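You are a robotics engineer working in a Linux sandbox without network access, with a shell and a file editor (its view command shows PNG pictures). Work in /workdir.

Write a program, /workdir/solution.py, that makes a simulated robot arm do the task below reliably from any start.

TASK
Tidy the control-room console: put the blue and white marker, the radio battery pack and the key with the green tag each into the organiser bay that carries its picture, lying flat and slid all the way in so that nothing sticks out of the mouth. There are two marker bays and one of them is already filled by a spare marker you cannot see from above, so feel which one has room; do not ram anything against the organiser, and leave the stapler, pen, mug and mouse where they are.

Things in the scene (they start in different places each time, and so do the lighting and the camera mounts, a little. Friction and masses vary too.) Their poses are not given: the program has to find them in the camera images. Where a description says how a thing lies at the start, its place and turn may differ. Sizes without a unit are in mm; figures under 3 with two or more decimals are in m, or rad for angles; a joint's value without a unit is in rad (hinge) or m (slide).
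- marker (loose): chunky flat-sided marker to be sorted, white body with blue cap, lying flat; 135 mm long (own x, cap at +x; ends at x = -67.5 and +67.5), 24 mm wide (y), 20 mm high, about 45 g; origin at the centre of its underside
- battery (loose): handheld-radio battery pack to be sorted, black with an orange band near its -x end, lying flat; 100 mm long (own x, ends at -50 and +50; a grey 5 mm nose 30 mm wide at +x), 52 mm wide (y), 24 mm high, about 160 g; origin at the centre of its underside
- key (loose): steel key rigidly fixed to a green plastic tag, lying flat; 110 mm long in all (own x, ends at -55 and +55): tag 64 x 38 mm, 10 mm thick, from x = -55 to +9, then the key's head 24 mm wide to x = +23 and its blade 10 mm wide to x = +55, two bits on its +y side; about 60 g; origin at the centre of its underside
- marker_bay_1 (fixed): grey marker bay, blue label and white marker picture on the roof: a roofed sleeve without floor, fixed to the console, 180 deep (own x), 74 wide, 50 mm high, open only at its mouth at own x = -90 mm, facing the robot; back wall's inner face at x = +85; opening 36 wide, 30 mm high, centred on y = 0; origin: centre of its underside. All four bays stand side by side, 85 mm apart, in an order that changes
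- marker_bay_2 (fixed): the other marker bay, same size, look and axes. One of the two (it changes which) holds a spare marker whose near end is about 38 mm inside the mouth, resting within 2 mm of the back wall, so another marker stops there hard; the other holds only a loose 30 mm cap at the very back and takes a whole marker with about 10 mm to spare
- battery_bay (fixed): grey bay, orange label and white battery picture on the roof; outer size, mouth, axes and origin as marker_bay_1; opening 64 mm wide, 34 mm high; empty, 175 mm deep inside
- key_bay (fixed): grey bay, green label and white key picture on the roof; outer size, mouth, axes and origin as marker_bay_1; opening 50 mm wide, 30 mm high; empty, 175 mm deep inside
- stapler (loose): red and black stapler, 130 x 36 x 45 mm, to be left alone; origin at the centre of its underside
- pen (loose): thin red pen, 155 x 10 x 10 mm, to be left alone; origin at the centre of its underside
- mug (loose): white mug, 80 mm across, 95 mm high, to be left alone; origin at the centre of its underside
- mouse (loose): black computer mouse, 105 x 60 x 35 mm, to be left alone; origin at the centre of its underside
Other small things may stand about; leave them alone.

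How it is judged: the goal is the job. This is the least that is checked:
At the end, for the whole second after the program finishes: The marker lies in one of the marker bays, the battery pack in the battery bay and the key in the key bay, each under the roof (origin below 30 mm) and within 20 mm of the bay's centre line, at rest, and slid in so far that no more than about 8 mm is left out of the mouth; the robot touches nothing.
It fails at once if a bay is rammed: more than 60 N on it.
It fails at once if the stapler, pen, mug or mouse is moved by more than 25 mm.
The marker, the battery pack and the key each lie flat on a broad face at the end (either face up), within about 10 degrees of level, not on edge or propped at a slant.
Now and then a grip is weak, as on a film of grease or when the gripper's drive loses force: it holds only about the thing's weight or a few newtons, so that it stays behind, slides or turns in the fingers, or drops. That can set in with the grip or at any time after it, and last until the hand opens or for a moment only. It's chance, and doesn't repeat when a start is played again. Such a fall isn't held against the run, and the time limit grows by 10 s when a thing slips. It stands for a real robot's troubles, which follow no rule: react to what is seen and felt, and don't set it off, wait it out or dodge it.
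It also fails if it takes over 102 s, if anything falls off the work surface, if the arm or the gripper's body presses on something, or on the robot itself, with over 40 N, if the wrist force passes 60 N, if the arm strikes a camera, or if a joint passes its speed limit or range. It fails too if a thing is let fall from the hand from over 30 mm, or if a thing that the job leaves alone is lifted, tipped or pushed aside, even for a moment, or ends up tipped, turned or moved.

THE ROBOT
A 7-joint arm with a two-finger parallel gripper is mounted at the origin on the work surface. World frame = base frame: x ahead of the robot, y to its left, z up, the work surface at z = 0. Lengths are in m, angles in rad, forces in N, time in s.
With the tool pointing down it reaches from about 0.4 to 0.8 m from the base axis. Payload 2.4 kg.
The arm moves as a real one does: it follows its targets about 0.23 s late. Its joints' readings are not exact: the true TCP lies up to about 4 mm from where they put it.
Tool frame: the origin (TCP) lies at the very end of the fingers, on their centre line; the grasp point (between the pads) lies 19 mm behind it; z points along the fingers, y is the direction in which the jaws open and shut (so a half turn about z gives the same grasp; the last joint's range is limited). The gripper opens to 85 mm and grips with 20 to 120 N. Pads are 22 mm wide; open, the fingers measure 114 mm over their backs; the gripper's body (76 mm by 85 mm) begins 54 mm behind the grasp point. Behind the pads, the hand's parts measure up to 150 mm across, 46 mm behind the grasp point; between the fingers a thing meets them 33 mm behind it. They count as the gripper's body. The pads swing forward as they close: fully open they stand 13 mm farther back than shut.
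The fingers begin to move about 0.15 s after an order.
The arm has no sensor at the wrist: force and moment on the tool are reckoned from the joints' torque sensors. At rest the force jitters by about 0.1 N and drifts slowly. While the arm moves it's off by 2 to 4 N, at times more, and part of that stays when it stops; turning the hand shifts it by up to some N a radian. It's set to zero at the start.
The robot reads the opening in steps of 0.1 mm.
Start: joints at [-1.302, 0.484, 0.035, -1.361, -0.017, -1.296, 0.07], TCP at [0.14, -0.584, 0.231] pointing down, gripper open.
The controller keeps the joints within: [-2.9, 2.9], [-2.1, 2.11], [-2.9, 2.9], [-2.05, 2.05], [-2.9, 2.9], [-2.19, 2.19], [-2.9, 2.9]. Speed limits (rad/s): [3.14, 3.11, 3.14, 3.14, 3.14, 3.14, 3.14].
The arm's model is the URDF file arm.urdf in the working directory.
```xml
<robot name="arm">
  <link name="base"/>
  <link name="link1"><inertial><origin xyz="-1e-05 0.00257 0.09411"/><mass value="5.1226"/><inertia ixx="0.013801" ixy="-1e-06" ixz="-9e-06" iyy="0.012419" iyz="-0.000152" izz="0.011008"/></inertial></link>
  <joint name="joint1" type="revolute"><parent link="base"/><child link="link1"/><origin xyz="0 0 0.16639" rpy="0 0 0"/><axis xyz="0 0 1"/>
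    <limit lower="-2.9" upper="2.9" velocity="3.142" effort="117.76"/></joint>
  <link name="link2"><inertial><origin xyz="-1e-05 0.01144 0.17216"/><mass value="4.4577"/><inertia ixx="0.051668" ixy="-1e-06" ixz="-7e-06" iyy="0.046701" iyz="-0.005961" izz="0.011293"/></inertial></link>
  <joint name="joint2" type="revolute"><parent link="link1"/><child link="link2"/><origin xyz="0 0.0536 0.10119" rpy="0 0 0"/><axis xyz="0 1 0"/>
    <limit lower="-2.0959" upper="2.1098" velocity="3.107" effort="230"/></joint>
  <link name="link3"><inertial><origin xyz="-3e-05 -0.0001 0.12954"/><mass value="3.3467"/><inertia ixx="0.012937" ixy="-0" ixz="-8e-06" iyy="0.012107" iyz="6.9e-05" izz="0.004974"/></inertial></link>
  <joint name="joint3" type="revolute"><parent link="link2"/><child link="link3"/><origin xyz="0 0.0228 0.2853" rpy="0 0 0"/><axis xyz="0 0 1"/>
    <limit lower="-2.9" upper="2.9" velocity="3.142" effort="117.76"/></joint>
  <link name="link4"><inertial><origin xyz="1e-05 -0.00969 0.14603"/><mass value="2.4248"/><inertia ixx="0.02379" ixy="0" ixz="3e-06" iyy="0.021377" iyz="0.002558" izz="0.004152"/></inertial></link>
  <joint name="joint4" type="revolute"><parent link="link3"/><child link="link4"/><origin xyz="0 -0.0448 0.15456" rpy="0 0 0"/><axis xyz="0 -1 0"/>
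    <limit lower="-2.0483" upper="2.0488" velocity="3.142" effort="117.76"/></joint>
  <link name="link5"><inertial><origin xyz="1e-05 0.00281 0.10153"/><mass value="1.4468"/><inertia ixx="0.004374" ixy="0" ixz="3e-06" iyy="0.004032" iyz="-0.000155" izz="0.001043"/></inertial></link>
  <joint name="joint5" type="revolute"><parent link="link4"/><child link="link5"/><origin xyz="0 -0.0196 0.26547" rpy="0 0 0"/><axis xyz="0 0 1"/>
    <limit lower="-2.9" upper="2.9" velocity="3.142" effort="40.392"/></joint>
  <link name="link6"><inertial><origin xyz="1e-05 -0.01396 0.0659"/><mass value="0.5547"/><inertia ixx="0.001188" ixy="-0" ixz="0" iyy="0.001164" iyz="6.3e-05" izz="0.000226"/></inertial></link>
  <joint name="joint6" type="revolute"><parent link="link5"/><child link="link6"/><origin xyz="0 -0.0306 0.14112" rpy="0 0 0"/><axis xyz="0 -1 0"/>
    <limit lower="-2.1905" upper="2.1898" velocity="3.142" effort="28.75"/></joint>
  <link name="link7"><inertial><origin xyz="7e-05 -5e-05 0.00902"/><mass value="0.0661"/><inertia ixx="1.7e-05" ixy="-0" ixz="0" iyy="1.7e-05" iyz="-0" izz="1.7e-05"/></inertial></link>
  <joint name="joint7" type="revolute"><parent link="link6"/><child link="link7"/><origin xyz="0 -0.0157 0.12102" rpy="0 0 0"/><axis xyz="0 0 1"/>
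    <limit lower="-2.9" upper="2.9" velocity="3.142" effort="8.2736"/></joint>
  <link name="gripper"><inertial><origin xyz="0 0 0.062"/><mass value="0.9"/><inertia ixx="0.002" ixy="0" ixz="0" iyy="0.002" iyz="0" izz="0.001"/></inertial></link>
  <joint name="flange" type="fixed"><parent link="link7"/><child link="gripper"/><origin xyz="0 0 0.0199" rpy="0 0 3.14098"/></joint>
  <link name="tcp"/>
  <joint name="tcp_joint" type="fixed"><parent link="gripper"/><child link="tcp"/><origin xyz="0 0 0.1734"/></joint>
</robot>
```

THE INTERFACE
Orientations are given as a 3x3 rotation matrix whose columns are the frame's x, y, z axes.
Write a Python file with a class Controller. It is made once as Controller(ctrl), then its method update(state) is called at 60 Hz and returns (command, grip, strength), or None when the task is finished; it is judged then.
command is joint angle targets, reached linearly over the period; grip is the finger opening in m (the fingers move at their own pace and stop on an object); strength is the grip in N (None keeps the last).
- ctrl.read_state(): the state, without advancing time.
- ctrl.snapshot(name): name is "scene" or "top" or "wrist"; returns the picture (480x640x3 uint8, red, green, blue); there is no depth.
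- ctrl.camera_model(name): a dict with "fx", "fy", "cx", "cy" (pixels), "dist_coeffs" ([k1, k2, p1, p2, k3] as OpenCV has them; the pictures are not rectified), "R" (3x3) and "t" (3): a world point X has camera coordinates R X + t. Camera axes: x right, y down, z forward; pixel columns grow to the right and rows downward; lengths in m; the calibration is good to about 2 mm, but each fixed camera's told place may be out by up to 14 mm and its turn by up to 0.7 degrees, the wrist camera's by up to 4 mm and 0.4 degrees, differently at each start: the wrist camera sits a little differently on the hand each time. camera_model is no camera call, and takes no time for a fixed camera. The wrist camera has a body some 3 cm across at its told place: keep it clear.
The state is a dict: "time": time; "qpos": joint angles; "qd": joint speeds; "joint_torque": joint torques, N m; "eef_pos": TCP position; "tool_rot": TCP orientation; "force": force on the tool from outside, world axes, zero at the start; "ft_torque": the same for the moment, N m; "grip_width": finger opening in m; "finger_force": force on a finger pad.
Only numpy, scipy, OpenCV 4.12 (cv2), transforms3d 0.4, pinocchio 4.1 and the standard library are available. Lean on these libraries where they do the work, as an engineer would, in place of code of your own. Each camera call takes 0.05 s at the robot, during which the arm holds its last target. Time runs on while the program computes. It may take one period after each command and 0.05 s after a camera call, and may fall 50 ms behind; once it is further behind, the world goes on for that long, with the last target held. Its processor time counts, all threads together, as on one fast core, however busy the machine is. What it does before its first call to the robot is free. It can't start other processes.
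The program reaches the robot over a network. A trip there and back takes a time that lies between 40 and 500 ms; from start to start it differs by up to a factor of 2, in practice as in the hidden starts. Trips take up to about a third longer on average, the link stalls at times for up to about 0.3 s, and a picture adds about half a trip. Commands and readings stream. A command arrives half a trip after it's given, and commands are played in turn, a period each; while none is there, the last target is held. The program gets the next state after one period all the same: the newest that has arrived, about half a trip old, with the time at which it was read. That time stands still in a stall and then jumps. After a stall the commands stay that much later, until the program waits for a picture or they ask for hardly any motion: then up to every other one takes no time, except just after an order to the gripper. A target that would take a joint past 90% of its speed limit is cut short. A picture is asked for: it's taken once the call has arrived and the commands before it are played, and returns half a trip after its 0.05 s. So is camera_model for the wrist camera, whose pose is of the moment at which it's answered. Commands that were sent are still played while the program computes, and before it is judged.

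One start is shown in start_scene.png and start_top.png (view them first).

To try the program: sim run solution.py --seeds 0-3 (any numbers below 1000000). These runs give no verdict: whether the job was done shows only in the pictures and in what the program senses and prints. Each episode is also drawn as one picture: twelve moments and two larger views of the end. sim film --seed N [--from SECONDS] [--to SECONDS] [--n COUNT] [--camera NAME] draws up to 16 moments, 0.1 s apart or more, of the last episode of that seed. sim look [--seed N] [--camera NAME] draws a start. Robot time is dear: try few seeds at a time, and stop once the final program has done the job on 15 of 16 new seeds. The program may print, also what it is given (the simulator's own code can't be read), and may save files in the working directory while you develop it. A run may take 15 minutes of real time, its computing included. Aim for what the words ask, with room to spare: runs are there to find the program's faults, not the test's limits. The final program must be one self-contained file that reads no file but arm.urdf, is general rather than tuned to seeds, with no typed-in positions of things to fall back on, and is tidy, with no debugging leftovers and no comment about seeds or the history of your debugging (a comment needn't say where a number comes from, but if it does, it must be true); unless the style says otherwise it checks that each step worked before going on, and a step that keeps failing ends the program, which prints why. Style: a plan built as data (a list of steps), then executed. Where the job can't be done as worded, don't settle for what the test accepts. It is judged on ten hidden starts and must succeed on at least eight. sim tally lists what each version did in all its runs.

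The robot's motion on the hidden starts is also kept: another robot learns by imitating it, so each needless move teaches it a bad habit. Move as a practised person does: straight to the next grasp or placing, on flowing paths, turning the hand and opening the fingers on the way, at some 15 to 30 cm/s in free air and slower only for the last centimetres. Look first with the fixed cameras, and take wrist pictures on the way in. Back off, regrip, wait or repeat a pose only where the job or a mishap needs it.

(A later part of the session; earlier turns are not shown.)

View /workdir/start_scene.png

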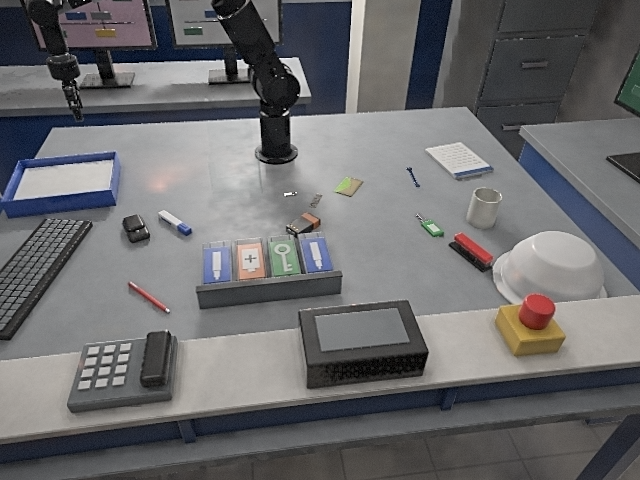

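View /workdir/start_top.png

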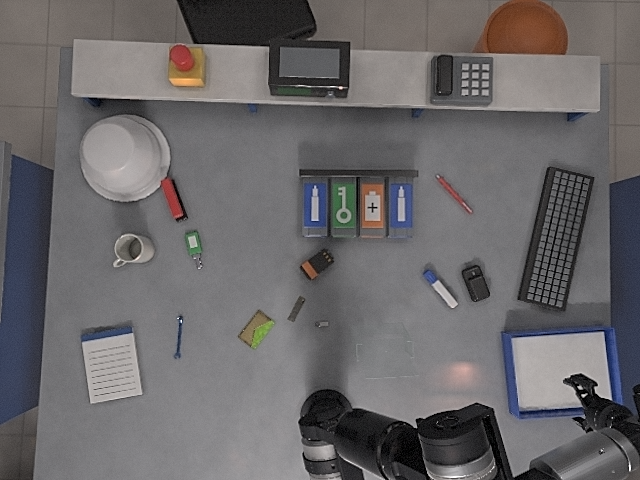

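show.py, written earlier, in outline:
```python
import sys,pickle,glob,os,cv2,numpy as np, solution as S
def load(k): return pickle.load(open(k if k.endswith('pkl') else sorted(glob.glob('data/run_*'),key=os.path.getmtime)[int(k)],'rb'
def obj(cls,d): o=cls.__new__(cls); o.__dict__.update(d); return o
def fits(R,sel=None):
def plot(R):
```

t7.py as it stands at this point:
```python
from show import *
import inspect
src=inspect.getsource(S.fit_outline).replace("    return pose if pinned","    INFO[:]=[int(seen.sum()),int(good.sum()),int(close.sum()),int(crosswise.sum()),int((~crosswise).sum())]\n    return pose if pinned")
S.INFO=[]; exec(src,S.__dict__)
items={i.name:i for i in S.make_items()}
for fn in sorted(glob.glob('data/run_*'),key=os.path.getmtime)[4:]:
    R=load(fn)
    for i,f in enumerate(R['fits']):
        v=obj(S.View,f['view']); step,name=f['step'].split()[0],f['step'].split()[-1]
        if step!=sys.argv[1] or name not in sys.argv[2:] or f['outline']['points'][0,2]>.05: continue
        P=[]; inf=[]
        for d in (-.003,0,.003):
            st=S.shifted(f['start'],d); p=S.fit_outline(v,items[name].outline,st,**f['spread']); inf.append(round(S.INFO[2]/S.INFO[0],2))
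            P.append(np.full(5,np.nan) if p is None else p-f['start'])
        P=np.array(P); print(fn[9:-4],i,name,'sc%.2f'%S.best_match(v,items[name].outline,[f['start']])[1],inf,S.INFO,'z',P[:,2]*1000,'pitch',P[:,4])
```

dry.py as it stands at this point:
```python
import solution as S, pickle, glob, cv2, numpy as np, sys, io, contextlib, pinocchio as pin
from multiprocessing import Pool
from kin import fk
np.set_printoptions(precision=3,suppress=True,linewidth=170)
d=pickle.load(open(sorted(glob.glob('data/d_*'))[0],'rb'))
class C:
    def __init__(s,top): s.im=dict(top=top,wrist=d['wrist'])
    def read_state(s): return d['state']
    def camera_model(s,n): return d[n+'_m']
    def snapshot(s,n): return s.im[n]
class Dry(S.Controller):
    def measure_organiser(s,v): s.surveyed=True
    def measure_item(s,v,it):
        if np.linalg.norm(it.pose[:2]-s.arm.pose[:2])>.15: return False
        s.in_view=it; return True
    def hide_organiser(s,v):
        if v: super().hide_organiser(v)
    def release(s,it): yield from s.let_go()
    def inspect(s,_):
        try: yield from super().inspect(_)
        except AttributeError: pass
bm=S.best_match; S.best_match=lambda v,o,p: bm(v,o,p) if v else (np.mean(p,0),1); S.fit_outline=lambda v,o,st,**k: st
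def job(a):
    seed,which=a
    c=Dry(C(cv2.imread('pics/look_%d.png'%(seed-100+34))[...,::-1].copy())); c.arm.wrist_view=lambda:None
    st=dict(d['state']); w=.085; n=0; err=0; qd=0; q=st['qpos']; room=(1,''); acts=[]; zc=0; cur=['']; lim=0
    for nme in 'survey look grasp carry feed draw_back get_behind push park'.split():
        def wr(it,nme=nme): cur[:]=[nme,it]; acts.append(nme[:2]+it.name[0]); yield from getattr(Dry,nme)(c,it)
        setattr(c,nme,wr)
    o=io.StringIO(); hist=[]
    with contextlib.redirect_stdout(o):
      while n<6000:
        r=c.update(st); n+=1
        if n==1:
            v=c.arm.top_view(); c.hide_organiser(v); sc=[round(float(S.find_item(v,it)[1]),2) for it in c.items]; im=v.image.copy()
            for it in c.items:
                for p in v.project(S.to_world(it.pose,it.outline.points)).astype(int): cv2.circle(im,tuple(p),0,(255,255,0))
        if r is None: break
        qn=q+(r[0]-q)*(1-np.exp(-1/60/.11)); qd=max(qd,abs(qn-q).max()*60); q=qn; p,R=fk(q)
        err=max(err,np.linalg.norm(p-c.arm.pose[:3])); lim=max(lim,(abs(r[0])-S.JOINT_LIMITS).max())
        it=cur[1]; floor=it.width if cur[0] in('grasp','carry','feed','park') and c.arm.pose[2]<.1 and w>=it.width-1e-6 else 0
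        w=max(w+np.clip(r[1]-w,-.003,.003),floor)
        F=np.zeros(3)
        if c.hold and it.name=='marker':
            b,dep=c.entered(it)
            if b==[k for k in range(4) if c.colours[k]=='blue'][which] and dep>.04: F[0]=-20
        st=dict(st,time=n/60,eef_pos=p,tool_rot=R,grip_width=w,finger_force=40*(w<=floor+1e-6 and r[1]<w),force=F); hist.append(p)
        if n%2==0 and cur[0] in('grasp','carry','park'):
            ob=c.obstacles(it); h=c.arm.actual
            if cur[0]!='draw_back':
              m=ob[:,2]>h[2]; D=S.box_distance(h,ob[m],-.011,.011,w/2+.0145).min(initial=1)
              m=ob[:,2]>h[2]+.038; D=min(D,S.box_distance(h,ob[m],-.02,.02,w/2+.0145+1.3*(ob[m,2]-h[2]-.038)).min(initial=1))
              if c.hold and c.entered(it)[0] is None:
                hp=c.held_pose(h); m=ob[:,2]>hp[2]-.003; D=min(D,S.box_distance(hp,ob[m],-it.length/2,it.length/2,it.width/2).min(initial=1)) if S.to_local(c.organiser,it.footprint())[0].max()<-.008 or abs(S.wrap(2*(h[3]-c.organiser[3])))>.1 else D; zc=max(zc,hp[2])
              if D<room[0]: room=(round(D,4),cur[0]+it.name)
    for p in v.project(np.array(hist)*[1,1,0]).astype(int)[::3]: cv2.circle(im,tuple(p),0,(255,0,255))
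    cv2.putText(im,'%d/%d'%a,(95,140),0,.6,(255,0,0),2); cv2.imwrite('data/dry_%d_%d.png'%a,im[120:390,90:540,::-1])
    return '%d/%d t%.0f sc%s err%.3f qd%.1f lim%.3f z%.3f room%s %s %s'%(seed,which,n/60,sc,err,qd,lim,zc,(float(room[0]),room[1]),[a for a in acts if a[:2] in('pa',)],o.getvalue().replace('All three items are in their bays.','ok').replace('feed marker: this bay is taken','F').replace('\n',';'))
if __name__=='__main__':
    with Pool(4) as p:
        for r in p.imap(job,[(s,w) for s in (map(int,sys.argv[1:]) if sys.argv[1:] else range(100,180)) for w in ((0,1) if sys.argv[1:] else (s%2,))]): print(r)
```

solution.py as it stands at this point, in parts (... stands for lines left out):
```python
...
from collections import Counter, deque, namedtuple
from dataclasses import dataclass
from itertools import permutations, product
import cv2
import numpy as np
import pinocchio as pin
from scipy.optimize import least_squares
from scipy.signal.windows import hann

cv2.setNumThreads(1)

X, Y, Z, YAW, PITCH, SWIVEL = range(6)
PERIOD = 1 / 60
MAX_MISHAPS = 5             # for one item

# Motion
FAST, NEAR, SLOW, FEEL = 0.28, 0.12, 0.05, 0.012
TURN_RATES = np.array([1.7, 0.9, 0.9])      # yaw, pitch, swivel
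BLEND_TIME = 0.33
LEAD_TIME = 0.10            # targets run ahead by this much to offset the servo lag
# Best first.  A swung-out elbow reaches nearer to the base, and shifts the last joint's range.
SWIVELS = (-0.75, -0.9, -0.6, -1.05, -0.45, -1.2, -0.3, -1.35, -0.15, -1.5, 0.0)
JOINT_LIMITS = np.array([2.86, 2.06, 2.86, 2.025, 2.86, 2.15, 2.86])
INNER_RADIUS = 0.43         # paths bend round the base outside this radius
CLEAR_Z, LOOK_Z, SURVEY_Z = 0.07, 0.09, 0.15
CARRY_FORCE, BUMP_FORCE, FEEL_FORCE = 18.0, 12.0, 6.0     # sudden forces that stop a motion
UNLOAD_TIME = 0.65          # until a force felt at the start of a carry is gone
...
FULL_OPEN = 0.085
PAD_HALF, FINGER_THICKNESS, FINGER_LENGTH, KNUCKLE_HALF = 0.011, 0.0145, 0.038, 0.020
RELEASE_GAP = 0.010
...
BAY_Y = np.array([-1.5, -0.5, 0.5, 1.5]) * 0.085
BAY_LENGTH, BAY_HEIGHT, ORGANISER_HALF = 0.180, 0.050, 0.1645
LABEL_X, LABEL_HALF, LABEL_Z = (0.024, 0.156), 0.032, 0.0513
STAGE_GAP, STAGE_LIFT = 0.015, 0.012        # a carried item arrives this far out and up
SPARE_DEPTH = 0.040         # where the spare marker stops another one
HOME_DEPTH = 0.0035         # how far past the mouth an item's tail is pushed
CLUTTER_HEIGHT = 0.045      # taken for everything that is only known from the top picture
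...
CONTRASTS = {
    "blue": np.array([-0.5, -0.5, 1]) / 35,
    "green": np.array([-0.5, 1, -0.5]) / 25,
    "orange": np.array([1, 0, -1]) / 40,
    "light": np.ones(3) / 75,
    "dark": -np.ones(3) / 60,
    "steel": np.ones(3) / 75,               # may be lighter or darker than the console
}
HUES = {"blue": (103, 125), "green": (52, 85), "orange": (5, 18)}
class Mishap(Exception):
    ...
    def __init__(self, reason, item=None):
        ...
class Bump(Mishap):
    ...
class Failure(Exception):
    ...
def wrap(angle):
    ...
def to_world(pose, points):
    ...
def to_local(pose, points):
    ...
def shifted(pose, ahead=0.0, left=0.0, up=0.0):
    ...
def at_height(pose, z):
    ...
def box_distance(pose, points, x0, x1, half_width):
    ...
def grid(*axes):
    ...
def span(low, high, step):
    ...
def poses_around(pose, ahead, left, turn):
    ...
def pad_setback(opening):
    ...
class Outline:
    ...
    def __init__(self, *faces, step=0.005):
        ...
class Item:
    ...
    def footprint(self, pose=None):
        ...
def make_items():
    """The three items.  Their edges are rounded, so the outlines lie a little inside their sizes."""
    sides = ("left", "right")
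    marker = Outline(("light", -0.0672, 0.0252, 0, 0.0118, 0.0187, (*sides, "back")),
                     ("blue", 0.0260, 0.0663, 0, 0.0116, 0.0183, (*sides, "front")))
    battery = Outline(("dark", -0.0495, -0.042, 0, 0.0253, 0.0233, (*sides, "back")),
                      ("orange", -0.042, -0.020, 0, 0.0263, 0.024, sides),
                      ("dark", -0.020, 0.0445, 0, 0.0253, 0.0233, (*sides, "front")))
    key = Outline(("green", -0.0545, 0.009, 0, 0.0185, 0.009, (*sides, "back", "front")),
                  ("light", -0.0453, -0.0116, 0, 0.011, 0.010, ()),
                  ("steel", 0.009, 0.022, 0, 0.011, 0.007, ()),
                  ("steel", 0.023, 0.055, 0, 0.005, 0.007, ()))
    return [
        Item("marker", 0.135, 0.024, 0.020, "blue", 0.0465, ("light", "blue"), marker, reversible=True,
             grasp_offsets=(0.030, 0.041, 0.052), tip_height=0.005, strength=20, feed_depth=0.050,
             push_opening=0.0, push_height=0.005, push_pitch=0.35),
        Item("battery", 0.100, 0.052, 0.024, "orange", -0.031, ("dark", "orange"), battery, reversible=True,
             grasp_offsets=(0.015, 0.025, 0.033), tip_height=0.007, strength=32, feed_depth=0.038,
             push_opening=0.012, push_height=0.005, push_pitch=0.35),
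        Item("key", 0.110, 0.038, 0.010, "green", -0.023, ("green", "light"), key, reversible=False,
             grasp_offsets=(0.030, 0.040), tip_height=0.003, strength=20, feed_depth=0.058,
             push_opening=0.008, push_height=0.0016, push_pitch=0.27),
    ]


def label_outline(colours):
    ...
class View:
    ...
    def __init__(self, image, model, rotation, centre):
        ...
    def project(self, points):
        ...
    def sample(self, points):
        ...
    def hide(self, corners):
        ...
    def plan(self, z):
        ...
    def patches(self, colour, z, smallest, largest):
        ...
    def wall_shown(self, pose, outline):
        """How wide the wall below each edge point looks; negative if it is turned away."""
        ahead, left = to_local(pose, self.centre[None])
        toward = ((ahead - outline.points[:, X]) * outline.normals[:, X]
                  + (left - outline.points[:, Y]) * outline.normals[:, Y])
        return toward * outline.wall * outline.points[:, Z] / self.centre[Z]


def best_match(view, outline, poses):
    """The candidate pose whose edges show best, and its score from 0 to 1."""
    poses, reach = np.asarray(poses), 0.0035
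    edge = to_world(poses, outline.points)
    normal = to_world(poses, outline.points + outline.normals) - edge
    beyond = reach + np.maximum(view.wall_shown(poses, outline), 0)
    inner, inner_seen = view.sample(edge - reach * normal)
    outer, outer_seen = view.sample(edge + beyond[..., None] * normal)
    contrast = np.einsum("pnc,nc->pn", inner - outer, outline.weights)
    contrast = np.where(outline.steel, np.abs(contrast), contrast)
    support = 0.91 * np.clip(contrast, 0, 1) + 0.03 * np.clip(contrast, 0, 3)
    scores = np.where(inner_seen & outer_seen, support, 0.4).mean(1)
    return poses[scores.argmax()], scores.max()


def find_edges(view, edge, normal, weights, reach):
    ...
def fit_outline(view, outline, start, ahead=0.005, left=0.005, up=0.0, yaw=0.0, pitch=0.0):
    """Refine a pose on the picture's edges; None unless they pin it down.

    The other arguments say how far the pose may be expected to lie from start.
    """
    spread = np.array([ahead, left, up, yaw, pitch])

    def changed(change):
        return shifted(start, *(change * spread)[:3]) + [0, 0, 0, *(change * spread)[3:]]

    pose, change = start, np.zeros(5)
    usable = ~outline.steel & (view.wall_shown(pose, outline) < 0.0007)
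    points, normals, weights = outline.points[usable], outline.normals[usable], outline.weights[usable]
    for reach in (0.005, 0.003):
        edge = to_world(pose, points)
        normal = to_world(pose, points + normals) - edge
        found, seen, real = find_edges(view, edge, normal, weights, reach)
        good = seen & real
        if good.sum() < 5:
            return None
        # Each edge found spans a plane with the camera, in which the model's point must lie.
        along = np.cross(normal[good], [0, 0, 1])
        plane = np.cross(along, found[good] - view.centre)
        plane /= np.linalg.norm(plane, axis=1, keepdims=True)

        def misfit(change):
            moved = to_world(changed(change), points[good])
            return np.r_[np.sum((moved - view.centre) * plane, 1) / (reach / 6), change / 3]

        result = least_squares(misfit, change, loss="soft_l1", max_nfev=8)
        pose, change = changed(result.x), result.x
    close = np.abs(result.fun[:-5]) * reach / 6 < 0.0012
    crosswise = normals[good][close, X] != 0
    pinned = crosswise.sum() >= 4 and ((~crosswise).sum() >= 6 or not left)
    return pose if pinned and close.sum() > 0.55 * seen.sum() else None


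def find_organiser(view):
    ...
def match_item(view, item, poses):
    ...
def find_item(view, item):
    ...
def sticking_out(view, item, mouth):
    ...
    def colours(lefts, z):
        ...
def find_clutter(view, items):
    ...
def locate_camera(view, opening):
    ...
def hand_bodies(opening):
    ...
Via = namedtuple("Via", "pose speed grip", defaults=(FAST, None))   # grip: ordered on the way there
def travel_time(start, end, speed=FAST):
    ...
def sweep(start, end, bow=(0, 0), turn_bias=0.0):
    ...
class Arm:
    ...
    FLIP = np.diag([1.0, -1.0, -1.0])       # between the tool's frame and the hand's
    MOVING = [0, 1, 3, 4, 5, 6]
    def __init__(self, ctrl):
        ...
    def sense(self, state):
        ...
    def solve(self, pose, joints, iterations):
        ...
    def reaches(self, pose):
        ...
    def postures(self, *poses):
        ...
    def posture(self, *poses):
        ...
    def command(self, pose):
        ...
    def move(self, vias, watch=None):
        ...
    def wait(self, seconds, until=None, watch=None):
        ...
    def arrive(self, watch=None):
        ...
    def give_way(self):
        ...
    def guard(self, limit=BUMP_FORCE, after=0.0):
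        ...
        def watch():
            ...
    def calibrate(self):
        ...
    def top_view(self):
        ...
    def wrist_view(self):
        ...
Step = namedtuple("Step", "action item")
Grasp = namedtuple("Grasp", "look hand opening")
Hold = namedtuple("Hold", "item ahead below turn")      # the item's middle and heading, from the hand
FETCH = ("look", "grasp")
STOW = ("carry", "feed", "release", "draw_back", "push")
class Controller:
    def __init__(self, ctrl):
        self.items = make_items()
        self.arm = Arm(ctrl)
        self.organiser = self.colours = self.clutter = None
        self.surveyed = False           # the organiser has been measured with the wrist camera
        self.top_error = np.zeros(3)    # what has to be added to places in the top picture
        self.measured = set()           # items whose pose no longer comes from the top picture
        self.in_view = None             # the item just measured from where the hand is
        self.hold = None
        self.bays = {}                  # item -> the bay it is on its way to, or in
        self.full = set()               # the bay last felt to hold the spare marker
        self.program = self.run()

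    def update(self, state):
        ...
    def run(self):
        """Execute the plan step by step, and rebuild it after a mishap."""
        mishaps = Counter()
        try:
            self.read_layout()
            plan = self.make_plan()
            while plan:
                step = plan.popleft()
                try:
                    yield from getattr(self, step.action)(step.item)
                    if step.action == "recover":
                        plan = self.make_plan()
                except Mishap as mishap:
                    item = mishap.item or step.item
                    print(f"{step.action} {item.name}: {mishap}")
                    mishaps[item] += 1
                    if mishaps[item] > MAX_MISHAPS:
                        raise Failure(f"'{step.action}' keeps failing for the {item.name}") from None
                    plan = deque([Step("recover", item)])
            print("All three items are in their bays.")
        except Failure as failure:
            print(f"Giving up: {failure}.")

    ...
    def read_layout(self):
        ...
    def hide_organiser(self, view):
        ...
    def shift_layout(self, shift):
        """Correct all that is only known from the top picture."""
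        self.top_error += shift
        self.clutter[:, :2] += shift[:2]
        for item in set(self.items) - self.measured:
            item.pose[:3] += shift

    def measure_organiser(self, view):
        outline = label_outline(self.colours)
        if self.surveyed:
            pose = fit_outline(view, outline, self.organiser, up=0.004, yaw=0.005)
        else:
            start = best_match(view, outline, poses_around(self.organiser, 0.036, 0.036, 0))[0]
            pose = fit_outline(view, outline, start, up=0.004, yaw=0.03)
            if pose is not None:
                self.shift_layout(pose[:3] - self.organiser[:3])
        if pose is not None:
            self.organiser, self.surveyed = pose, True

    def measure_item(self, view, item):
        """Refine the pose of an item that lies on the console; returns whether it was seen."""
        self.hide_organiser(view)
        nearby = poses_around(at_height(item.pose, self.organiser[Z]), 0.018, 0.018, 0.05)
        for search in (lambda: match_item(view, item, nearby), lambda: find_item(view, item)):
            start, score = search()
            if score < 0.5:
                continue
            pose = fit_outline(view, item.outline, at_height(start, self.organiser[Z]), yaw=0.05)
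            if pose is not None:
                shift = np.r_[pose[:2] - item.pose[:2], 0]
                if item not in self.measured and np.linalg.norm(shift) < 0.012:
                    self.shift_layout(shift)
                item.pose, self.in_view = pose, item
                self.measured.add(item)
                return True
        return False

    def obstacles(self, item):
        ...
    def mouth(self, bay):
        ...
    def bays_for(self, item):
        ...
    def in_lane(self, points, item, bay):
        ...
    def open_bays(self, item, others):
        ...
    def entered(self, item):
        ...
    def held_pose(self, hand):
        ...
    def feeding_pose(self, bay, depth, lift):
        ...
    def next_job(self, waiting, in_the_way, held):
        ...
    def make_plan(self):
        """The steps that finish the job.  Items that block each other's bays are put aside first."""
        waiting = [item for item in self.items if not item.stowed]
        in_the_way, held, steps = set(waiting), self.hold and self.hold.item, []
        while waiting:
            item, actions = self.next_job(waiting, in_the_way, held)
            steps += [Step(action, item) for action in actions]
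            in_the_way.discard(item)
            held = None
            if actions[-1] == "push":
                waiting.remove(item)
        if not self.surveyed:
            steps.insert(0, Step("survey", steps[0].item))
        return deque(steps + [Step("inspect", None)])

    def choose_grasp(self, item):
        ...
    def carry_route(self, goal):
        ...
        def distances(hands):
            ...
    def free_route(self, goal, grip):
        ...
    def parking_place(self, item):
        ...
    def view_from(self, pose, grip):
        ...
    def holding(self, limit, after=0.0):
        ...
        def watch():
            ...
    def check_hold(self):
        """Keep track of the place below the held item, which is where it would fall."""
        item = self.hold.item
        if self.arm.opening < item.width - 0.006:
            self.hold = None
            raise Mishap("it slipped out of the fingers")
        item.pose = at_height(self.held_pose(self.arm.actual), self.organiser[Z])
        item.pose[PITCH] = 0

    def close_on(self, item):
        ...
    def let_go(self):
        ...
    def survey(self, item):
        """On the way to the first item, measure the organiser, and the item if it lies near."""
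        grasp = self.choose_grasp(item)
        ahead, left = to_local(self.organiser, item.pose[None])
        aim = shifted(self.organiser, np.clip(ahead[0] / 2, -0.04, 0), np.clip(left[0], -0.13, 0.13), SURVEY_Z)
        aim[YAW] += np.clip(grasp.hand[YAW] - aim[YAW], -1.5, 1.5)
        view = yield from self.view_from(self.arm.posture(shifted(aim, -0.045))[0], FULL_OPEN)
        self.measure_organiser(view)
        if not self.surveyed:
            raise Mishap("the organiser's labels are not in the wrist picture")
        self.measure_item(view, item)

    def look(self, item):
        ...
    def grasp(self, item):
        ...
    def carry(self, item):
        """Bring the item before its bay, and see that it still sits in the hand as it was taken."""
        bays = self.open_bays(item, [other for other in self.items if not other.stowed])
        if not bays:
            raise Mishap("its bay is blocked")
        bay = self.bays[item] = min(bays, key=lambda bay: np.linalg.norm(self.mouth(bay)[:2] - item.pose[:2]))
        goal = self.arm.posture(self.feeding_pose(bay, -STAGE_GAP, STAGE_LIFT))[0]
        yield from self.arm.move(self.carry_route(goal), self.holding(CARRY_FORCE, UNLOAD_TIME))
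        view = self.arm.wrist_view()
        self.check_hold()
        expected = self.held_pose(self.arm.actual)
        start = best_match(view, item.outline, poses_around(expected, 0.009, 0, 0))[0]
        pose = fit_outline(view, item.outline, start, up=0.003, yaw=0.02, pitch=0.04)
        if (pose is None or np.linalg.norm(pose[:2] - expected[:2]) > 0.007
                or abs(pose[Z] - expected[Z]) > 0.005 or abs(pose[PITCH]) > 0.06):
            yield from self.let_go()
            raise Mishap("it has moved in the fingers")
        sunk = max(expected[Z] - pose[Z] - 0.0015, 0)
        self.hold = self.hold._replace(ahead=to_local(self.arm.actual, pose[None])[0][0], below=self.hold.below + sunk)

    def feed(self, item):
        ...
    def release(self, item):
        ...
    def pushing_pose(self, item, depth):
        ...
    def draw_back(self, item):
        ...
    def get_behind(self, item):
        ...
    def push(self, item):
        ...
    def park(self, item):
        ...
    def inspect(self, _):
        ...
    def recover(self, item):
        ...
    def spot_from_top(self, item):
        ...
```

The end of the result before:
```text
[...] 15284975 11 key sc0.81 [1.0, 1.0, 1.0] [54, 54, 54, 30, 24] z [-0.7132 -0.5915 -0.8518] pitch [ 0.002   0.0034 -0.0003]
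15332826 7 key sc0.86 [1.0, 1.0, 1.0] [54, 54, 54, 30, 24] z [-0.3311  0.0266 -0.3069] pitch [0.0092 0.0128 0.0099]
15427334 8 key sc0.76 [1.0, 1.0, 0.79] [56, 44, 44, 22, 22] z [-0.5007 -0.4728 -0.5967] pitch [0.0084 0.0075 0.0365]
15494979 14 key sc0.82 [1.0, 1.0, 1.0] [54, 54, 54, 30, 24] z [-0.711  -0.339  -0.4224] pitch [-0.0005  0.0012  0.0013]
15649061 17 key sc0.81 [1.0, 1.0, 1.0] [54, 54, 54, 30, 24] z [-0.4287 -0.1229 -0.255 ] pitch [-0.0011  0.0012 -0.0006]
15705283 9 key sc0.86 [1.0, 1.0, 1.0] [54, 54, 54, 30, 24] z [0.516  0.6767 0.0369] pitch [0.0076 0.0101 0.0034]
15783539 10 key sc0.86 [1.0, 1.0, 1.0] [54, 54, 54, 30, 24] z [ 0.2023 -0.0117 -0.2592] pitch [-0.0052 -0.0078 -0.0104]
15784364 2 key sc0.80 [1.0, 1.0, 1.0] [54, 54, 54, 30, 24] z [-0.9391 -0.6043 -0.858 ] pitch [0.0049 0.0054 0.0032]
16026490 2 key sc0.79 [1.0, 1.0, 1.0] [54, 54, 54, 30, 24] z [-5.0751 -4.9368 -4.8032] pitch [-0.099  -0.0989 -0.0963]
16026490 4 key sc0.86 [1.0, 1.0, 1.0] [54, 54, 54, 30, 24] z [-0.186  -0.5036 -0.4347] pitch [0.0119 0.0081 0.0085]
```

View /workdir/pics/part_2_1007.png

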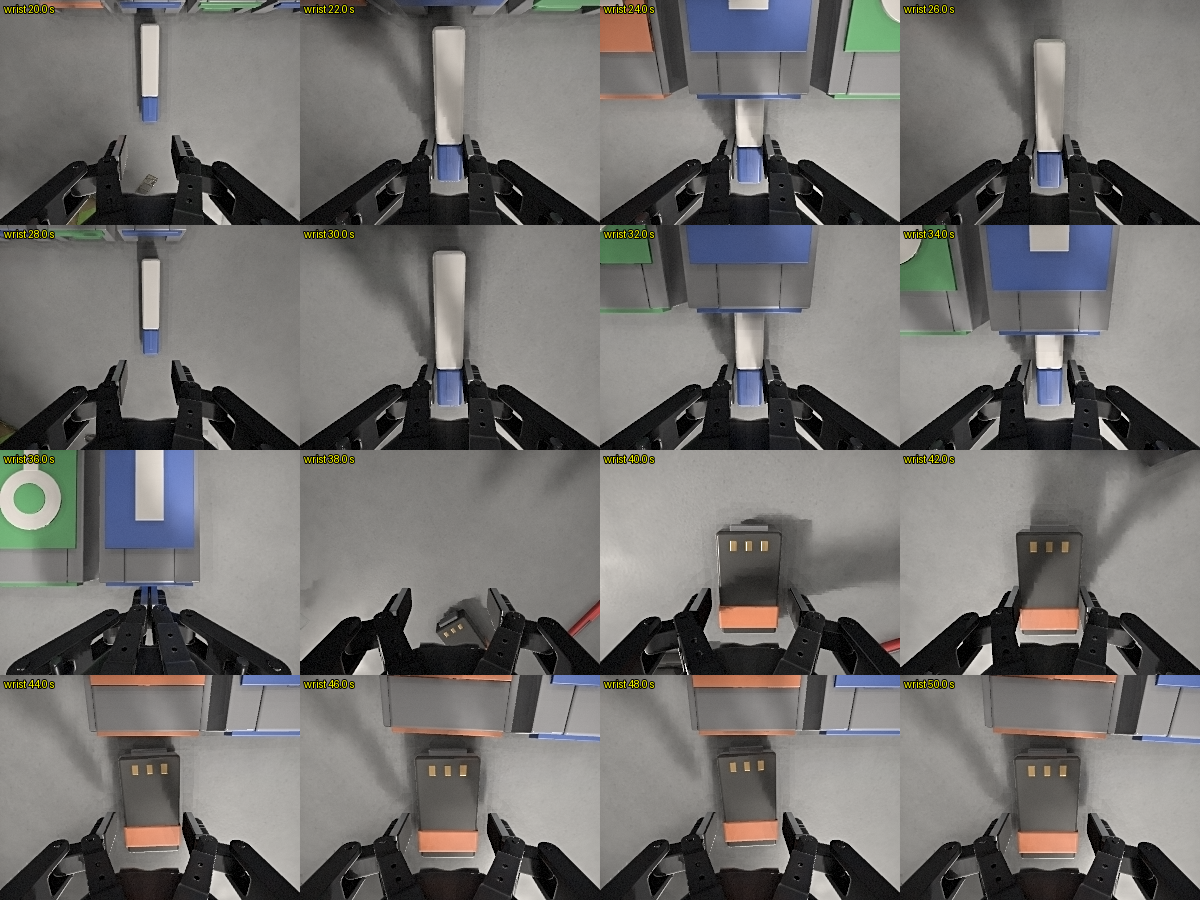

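```bash
cd /workdir; python3 - <<'E'
s=open('solution.py').read()
def rep(a,b):
    global s
    assert a in s,a
    s=s.replace(a,b)
def between(a,b,new):
    global s
    i=s.index(a); j=s.index(b,i) if b else len(s); s=s[:i]+new+s[j:]
between('    battery = Outline(','    key = Outline(','''    battery = Outline(("orange", -0.042, -0.020, 0, 0.0263, 0.024, sides),
                      ("dark", -0.020, 0.0445, 0, 0.0253, 0.0233, (*sides, "front")))
''')
rep('''def best_match(view, outline, poses):
    """The candidate pose whose edges show best, and its score from 0 to 1."""
    poses, reach = np.asarray(poses), 0.0035
''','''def best_match(view, outline, poses, end_reach=0.0035):
    """The candidate pose whose edges show best, and its score from 0 to 1.

    Colours are compared a little inside and outside of each edge, end_reach at a face's two ends.
    """
    poses, reach = np.asarray(poses), np.where(outline.normals[:, X] != 0, end_reach, 0.0035)
''')
rep("view.sample(edge - reach * normal)","view.sample(edge - reach[:, None] * normal)")
between("            return np.r_[np.sum((moved","        pose, change = changed",'''            distance = np.sum((moved - view.centre) * plane, 1)
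            return np.r_[np.arcsinh(distance / softness), change]      # arcsinh plays down false edges

        result = least_squares(misfit, change, max_nfev=10)
''')
rep("    for reach in (0.005, 0.003):\n","    for reach, softness in ((0.005, 0.001), (0.003, 0.0006)):\n")
rep("close = np.abs(result.fun[:-5]) * reach / 6 < 0.0012","close = np.sinh(np.abs(result.fun[:-5])) * softness < 0.0012")
between("    def measure_organiser","    def measure_item",'''    def measure_organiser(self, view):
        """Refine the organiser's pose.  If its labels are not where they should be, it needs a survey."""
        outline = label_outline(self.colours)
        if self.surveyed:
            pose = fit_outline(view, outline, self.organiser, up=0.004, yaw=0.005)
        else:
            # The long reach tells a label from the narrow strip of the same colour above the mouth.
            start = best_match(view, outline, poses_around(self.organiser, 0.036, 0.036, 0), end_reach=0.011)[0]
            start = best_match(view, outline, poses_around(start, 0.012, 0.003, 0))[0]
            pose = fit_outline(view, outline, start, up=0.004, yaw=0.03)
            if pose is not None:
                self.shift_layout(pose[:3] - self.organiser[:3])
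        self.surveyed = pose is not None
        if not self.surveyed:
            raise Mishap("the organiser's labels are not where they should be")
        self.organiser = pose

''')
rep('''        if not self.surveyed:
            raise Mishap("the organiser's labels are not in the wrist picture")
''','')
rep("np.clip(ahead[0] / 2, -0.04, 0)","np.clip(ahead[0] / 2, -0.02, 0)")
rep('if step.action == "recover":','if step.action in ("survey", "recover"):')
rep('and rebuild it after a mishap.','and rebuild it after a survey or a mishap.')
rep('''            pose = fit_outline(view, item.outline, at_height(start, self.organiser[Z]), yaw=0.05)
''','''            start = at_height(start, self.organiser[Z])
            pose = fit_outline(view, item.outline, start, yaw=0.05)
            if pose is None and score > 0.75:
                pose = start
''')
between("        if (pose is None or np.linalg.norm(pose[:2]","    def feed",'''        if (pose is not None and np.linalg.norm(pose[:2] - expected[:2]) < 0.007
                and abs(pose[Z] - expected[Z]) < 0.005 and abs(pose[PITCH]) < 0.06):
            ahead, sunk = to_local(self.arm.actual, pose[None])[0][0], max(expected[Z] - pose[Z] - 0.0015, 0)
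            self.hold = self.hold._replace(ahead=ahead, below=self.hold.below + sunk)
        elif self.regrips[item] < MAX_REGRIPS:
            self.regrips[item] += 1
            yield from self.let_go()
            raise Mishap("it has moved in the fingers")
        else:
            print(f"The {item.name} looks no better in a fresh grip; feeding it by feel.")

''')
rep("MAX_MISHAPS = 5             # for one item\n","MAX_MISHAPS = 6             # for one item\nMAX_REGRIPS = 2             # of one item, on the word of a picture alone\n")
rep("        self.hold = None\n        self.bays","        self.hold = None\n        self.regrips = Counter()\n        self.bays")
open('solution.py','w').write(s)
E
sed -i 's/def measure_organiser(s,v): s.surveyed=True/def measure_organiser(s,v): s.surveyed=True/; s/S.best_match=lambda v,o,p: bm(v,o,p)/S.best_match=lambda v,o,p,**k: bm(v,o,p,**k)/' dry.py
python3 t7.py carry battery;python3 t7.py carry marker; python3 t7.py carry key; python3 t7.py release battery marker key | cut -c1-75;  python3 t7.py look battery marker key | cut -c1-75
cat > t8.py <<'E'
from show import *
for fn in sorted(glob.glob('data/run_*'),key=os.path.getmtime):
    R=load(fn); f=R['fits'][0]; v=obj(S.View,f['view']); W=f['outline']['weights']; n=len(W)//4
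    cols=[[k for k in S.HUES if np.allclose(S.CONTRASTS[k],W[i*n])][0] for i in range(4)]
    truth=f['r'].copy()
    if '16045250' in fn: truth=S.shifted(truth,.027)
    E=[]
    for a in (-.03,-.02,-.01,0,.01,.02,.03):
      for b,y in((-.028,.025),(.02,-.025)):
        c=S.Controller.__new__(S.Controller); c.colours=cols; c.surveyed=False; c.shift_layout=lambda s:0; c.organiser=S.shifted(truth,a,b,-truth[2])+[0,0,0,y,0]
        try: c.measure_organiser(v); E.append(c.organiser-truth)
        except S.Mishap: E.append(np.full(5,9.))
    print(fn,abs(np.array(E)).max(0)[:4]*1000,c.organiser[2])
E
python3 t8.py
```

```text
15198615 2 battery sc0.86 [0.99, 0.99, 1.0] [93, 93, 93, 77, 16] z [-1.4813 -1.4547 -1.5002] pitch [-0.0334 -0.0343 -0.0339]
15238634 6 battery sc0.76 [1.0, 1.0, 1.0] [69, 69, 69, 53, 16] z [-1.5308 -1.4926 -1.4385] pitch [-0.0231 -0.0224 -0.0226]
15284975 7 battery sc0.84 [0.94, 0.94, 0.94] [93, 87, 87, 71, 16] z [-1.327  -1.3267 -1.3398] pitch [-0.0289 -0.0289 -0.0286]
15332826 3 battery sc0.87 [1.0, 1.0, 0.83] [93, 77, 77, 61, 16] z [-0.6354 -0.7112 -0.3611] pitch [-0.0351 -0.0344 -0.0195]
15427334 12 battery sc0.23 [0.83, 0.83, 0.83] [93, 77, 77, 61, 16] z [nan nan nan] pitch [nan nan nan]
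15427334 14 battery sc0.84 [0.96, 0.97, 0.99] [70, 70, 69, 53, 16] z [-0.6833 -0.6378 -0.5666] pitch [0.012  0.0126 0.0124]
15494979 8 battery sc0.87 [1.0, 1.0, 0.9] [93, 84, 84, 70, 14] z [-0.434  -0.4707  0.319 ] pitch [-0.0302 -0.0297 -0.002 ]
15494979 10 battery sc0.87 [0.99, 0.99, 0.99] [94, 93, 93, 78, 15] z [-0.2031 -0.1872 -0.2208] pitch [-0.0344 -0.0347 -0.0343]
15649061 11 battery sc0.86 [0.99, 1.0, 0.78] [93, 73, 73, 59, 14] z [-0.2706 -0.3691  1.1412] pitch [-0.03   -0.0288  0.0386]
15649061 13 battery sc0.86 [0.99, 0.99, 0.99] [94, 93, 93, 78, 15] z [-0.0307 -0.0426 -0.1163] pitch [-0.035  -0.0348 -0.0341]
15705283 2 battery sc0.52 [0.76, 0.78, 0.78] [86, 68, 67, 56, 11] z [-10.7841 -11.0085 -10.9227] pitch [-0.0417  0.0368  0.0543]
15705283 4 battery sc0.79 [0.88, 0.88, 0.88] [94, 83, 83, 67, 16] z [-1.1511 -1.2076 -1.1821] pitch [-0.0124 -0.0116 -0.0117]
15783539 2 battery sc0.87 [1.0, 1.0, 1.0] [94, 94, 94, 78, 16] z [-2.2162 -2.2977 -2.2718] pitch [-0.0324 -0.0315 -0.0319]
15784364 11 battery sc0.77 [0.87, 0.89, 0.87] [71, 71, 62, 46, 16] z [-1.7868 -1.6911 -1.6967] pitch [0.0052 0.0019 0.0038]
16026490 13 battery sc0.75 [0.72, 0.66, 0.64] [70, 62, 45, 37, 8] z [-0.4207  0.1982  0.7808] pitch [0.0092 0.0119 0.0121]
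15198615 10 marker sc0.71 [0.83, 0.85, 0.85] [66, 60, 56, 30, 26] z [-0.7791 -0.8653 -0.8506] pitch [-0.0251 -0.0236 -0.0233]
15238634 2 marker sc0.85 [0.6, 1.0, 1.0] [66, 66, 66, 34, 32] z [2.3047 1.0187 1.0238] pitch [ 0.0511 -0.0275 -0.0265]
15284975 2 marker sc0.75 [0.92, 0.92, 0.92] [64, 59, 59, 34, 25] z [-0.0023 -0.0674 -0.1165] pitch [0.0076 0.0068 0.0062]
15284975 3 marker sc0.75 [0.92, 0.92, 0.92] [64, 59, 59, 34, 25] z [-0.1461 -0.0983 -0.0386] pitch [0.0095 0.0101 0.0101]
15332826 11 marker sc0.79 [0.93, 0.92, 0.92] [66, 62, 61, 34, 27] z [-0.1603 -0.2272 -0.1816] pitch [-0.0197 -0.0201 -0.0199]
15427334 3 marker sc0.76 [0.91, 0.89, 0.91] [65, 59, 59, 34, 25] z [-1.9404 -1.991  -1.9894] pitch [-0.0031 -0.0036 -0.0038]
15494979 2 marker sc0.74 [0.94, 0.95, 0.95] [66, 65, 63, 32, 31] z [-1.1085 -1.1419 -1.1302] pitch [-0.0151 -0.0157 -0.0147]
15494979 4 marker sc0.74 [0.88, 0.88, 0.87] [67, 60, 58, 32, 26] z [0.1346 0.2126 0.182 ] pitch [-0.0144 -0.0133 -0.0145]
15649061 2 marker sc0.80 [0.93, 0.93, 0.94] [66, 65, 62, 31, 31] z [-5.012  -5.0261 -5.0499] pitch [0.0749 0.0727 0.0735]
15649061 4 marker sc0.76 [0.86, 0.86, 0.86] [66, 59, 57, 31, 26] z [-0.5227 -0.4319 -0.4104] pitch [-0.0234 -0.0261 -0.0255]
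15649061 7 marker sc0.73 [0.92, 0.89, 0.91] [64, 60, 58, 32, 26] z [-4.4168 -4.4342 -4.3707] pitch [0.0651 0.0631 0.0636]
15705283 13 marker sc0.67 [0.81, 0.84, 0.99] [70, 70, 69, 34, 35] z [ -9.7916 -10.9123 -10.566 ] pitch [-0.0329 -0.0244 -0.0251]
15705283 15 marker sc0.84 [0.98, 0.98, 0.98] [66, 66, 65, 33, 32] z [0.5794 0.5993 0.5759] pitch [-0.0189 -0.0214 -0.0201]
15783539 6 marker sc0.79 [0.94, 0.94, 0.94] [66, 63, 62, 34, 28] z [-0.3866 -0.3465 -0.3655] pitch [-0.0054 -0.0047 -0.0056]
15784364 6 marker sc0.80 [1.0, 1.0, 1.0] [64, 64, 64, 34, 30] z [-0.2418 -0.3013 -0.2114] pitch [0.0061 0.0046 0.0062]
15784364 7 marker sc0.81 [1.0, 1.0, 1.0] [64, 64, 64, 34, 30] z [-0.118  -0.1148 -0.1465] pitch [0.0096 0.0094 0.0085]
16026490 8 marker sc0.82 [0.91, 0.89, 0.89] [65, 59, 58, 32, 26] z [0.4572 0.4249 0.3787] pitch [-0.0196 -0.0175 -0.0194]
16026490 9 marker sc0.80 [0.89, 0.89, 0.92] [66, 61, 61, 34, 27] z [0.7955 0.7325 0.7644] pitch [-0.0278 -0.0271 -0.0288]
15198615 6 key sc0.75 [1.0, 1.0, 1.0] [54, 54, 54, 30, 24] z [ 0.1023 -0.1206 -0.4597] pitch [-0.0023 -0.0033 -0.007 ]
15238634 10 key sc0.84 [1.0, 1.0, 1.0] [54, 54, 54, 30, 24] z [0.8424 0.697  1.0331] pitch [0.0049 0.0041 0.0055]
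15284975 11 key sc0.81 [1.0, 1.0, 1.0] [54, 54, 54, 30, 24] z [-0.6714 -0.7819 -0.1685] pitch [0.0037 0.0015 0.0069]
15332826 7 key sc0.86 [1.0, 1.0, 1.0] [54, 54, 54, 30, 24] z [-0.2493 -0.4219 -0.2089] pitch [0.0093 0.009  0.0098]
15427334 8 key sc0.76 [1.0, 1.0, 1.0] [54, 54, 54, 30, 24] z [-0.6492 -0.3672 -0.553 ] pitch [0.0062 0.0082 0.0065]
15494979 14 key sc0.82 [1.0, 1.0, 1.0] [54, 54, 54, 30, 24] z [-0.514  -0.5997 -0.0772] pitch [0.0025 0.0003 0.0043]
15649061 17 key sc0.81 [1.0, 1.0, 1.0] [54, 54, 54, 30, 24] z [-0.2828 -0.5019 -0.0671] pitch [-0.0007 -0.0022  0.001 ]
15705283 9 key sc0.86 [1.0, 1.0, 1.0] [54, 54, 54, 30, 24] z [0.4267 0.5692 0.2644] pitch [0.0062 0.009  0.0053]
15783539 10 key sc0.86 [1.0, 1.0, 1.0] [54, 54, 54, 30, 24] z [-0.7022  0.2134 -0.2547] pitch [-0.0153 -0.0073 -0.0094]
15784364 2 key sc0.80 [1.0, 1.0, 1.0] [54, 54, 54, 30, 24] z [-0.7099 -0.8978 -0.7216] pitch [0.005  0.0044 0.0059]
16026490 2 key sc0.79 [1.0, 1.0, 1.0] [54, 54, 54, 30, 24] z [-3.4232 -3.5812 -3.3537] pitch [-0.0783 -0.0777 -0.077 ]
16026490 4 key sc0.86 [1.0, 1.0, 1.0] [54, 54, 54, 30, 24] z [-0.4162 -0.3264 -0.2775] pitch [0.0073 0.0087 0.0085]
15198615 4 battery sc0.54 [0.96, 0.96, 0.96] [27, 26, 26, 19, 7] z [0. 0. 0
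15198615 8 key sc0.57 [1.0, 1.0, 1.0] [38, 38, 38, 22, 16] z [0. 0. 0.] pit
15198615 12 marker sc0.67 [0.98, 1.0, 1.0] [44, 44, 44, 25, 19] z [0. 0. 0.
15238634 4 marker sc0.67 [1.0, 0.98, 0.98] [47, 47, 46, 25, 21] z [0. 0. 0.
15238634 8 battery sc0.72 [1.0, 1.0, 1.0] [65, 65, 65, 59, 6] z [0. 0. 0.] 
15238634 12 key sc0.56 [1.0, 0.97, 1.0] [35, 35, 35, 22, 13] z [0. 0. 0.] p
15284975 5 marker sc0.56 [0.89, 0.85, 0.85] [26, 26, 22, 9, 13] z [0. 0. 0.
15284975 9 battery sc0.47 [0.96, 0.96, 0.93] [27, 25, 25, 17, 8] z [0. 0. 0
15284975 13 key sc0.56 [1.0, 1.0, 1.0] [38, 38, 38, 22, 16] z [0. 0. 0.] pi
15332826 5 battery sc0.53 [1.0, 1.0, 1.0] [27, 27, 27, 19, 8] z [0. 0. 0.] 
15332826 9 key sc0.55 [1.0, 1.0, 1.0] [33, 33, 33, 22, 11] z [0. 0. 0.] pit
15332826 13 marker sc0.69 [1.0, 1.0, 0.98] [46, 46, 45, 25, 20] z [0. 0. 0.
15427334 5 marker sc0.57 [0.55, 0.89, 0.89] [27, 27, 24, 9, 15] z [nan  0. 
15427334 10 key sc0.57 [0.94, 0.94, 0.94] [36, 35, 34, 22, 12] z [0. 0. 0.]
15427334 16 battery sc0.73 [0.95, 0.95, 0.94] [65, 65, 61, 55, 6] z [0. 0. 
15494979 6 marker sc0.67 [0.95, 0.95, 0.98] [44, 44, 43, 25, 18] z [0. 0. 0
15494979 12 battery sc0.54 [1.0, 1.0, 1.0] [27, 27, 27, 19, 8] z [0. 0. 0.]
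15494979 16 key sc0.55 [1.0, 1.0, 1.0] [34, 34, 34, 22, 12] z [0. 0. 0.] pi
15649061 6 marker sc0.69 [0.96, 0.96, 0.96] [46, 46, 44, 23, 21] z [0. 0. 0
15649061 9 marker sc0.66 [0.9, 0.9, 0.9] [48, 47, 43, 22, 21] z [0. 0. 0.] 
15649061 15 battery sc0.54 [1.0, 1.0, 1.0] [27, 27, 27, 19, 8] z [0. 0. 0.]
15649061 19 key sc0.55 [1.0, 1.0, 1.0] [34, 34, 34, 22, 12] z [0. 0. 0.] pi
15705283 6 battery sc0.43 [0.58, 0.65, 0.65] [26, 17, 17, 10, 7] z [0. 0. 0
15705283 11 key sc0.56 [1.0, 1.0, 1.0] [35, 35, 35, 22, 13] z [0. 0. 0.] pi
15705283 17 marker sc0.68 [0.98, 0.98, 0.98] [44, 43, 43, 24, 19] z [0. 0. 
15783539 4 battery sc0.54 [0.85, 0.85, 0.85] [27, 23, 23, 19, 4] z [0. 0. 0
15783539 8 marker sc0.58 [0.96, 0.96, 0.96] [27, 27, 26, 9, 17] z [0. 0. 0.
15783539 12 key sc0.56 [0.37, 0.97, 1.0] [37, 37, 37, 22, 15] z [nan  0.  0
15784364 4 key sc0.56 [0.33, 1.0, 1.0] [34, 34, 34, 22, 12] z [nan  0.  0.]
15784364 9 marker sc0.56 [1.0, 1.0, 1.0] [28, 28, 28, 9, 19] z [0. 0. 0.] p
15784364 13 battery sc0.73 [0.88, 0.9, 0.9] [67, 67, 60, 52, 8] z [0. 0. 0.
16026490 6 key sc0.56 [1.0, 1.0, 1.0] [36, 36, 36, 22, 14] z [0. 0. 0.] pit
16026490 11 marker sc0.68 [1.0, 1.0, 1.0] [43, 43, 43, 25, 18] z [0. 0. 0.]
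16026490 15 battery sc0.74 [0.89, 0.88, 0.89] [65, 65, 58, 52, 6] z [0. 0. 
15198615 5 key sc0.92 [1.0, 1.0, 1.0] [84, 84, 84, 44, 40] z [0. 0. 0.] pit
15198615 9 marker sc0.99 [0.99, 0.99, 1.0] [88, 88, 88, 34, 54] z [0. 0. 0.
15238634 5 battery sc0.97 [0.89, 0.89, 0.89] [114, 112, 102, 77, 25] z [0. 
15238634 9 key sc0.92 [1.0, 1.0, 1.0] [84, 84, 84, 44, 40] z [0. 0. 0.] pit
15284975 6 battery sc0.94 [0.95, 0.96, 0.96] [114, 114, 109, 75, 34] z [0. 
15284975 10 key sc0.87 [1.0, 1.0, 1.0] [84, 84, 84, 44, 40] z [0. 0. 0.] pi
15332826 2 battery sc0.91 [0.97, 0.96, 0.96] [114, 112, 110, 78, 32] z [0. 
15332826 6 key sc0.93 [1.0, 1.0, 1.0] [70, 70, 70, 30, 40] z [0. 0. 0.] pit
15332826 10 marker sc0.98 [1.0, 1.0, 1.0] [88, 88, 88, 34, 54] z [0. 0. 0.]
15427334 6 key sc0.88 [0.99, 0.99, 0.98] [84, 84, 82, 44, 38] z [0. 0. 0.] 
15427334 11 battery sc0.97 [1.0, 1.0, 1.0] [114, 114, 114, 78, 36] z [0. 0.
15494979 7 battery sc0.94 [0.92, 0.92, 0.93] [114, 109, 106, 75, 31] z [0. 
15494979 13 key sc0.91 [1.0, 1.0, 1.0] [70, 70, 70, 30, 40] z [0. 0. 0.] pi
15649061 10 battery sc0.94 [0.96, 0.96, 0.95] [114, 110, 108, 75, 33] z [0.
15649061 16 key sc0.93 [1.0, 1.0, 1.0] [84, 84, 84, 44, 40] z [0. 0. 0.] pi
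15705283 7 key sc0.88 [1.0, 1.0, 1.0] [84, 84, 84, 44, 40] z [0. 0. 0.] pit
15705283 12 marker sc0.98 [0.98, 0.98, 0.98] [88, 88, 86, 32, 54] z [0. 0. 
15783539 5 marker sc0.98 [1.0, 1.0, 1.0] [88, 88, 88, 34, 54] z [0. 0. 0.] 
15783539 9 key sc0.95 [1.0, 1.0, 1.0] [84, 84, 84, 44, 40] z [0. 0. 0.] pit
15784364 5 marker sc0.98 [0.97, 0.97, 0.97] [88, 88, 85, 34, 51] z [0. 0. 0
15784364 10 battery sc0.96 [0.96, 0.96, 0.97] [114, 111, 111, 78, 33] z [0.
16026490 7 marker sc0.99 [0.99, 0.99, 0.99] [88, 88, 87, 33, 54] z [0. 0. 0
16026490 12 battery sc0.92 [0.82, 0.82, 0.82] [114, 103, 93, 74, 19] z [0. 
data/run_14637098.pkl [0.1534 0.111  1.0353 0.7696] 0.0016479160811662592
data/run_14742656.pkl [0.0928 0.0959 1.054  0.6213] 0.0014868507326319664
data/run_14747588.pkl [0.1533 0.1963 0.9514 2.0544] 0.0022669642671666276
data/run_14750406.pkl [0.0546 0.0735 0.906  1.1347] 0.0010859726153210742
data/run_15198615.pkl [0.1901 0.0858 0.3413 1.3795] 0.001416755886754641
data/run_15238634.pkl [0.0655 0.0785 0.2206 0.6049] 0.00030516076681401074
data/run_15284975.pkl [0.138  0.1798 0.2781 1.3094] 0.00016872120998375314
data/run_15332826.pkl [0.1664 0.1218 0.2043 1.2158] 0.0008879399767364584
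data/run_15427334.pkl [0.0882 0.1363 0.2156 0.9586] 0.0011598264726563879
data/run_15494979.pkl [0.1408 0.09   0.1841 1.3164] 0.0013340594017101559
data/run_15649061.pkl [0.1082 0.0807 0.157  1.203 ] 0.0013928295965901338
data/run_15705283.pkl [0.0726 0.0741 0.249  0.6159] 0.001684010491606018
data/run_15783539.pkl [0.0577 0.0737 0.2727 1.0073] 0.0021739749862396997
data/run_15784364.pkl [0.1032 0.1133 0.2207 1.0523] 0.001869420690914281
data/run_16026490.pkl [0.1444 0.1016 0.1924 1.0857] 0.0005499534694699646
data/run_16045250.pkl [1.2925 0.4916 1.1858 2.5622] 0.0022173421396431445
```

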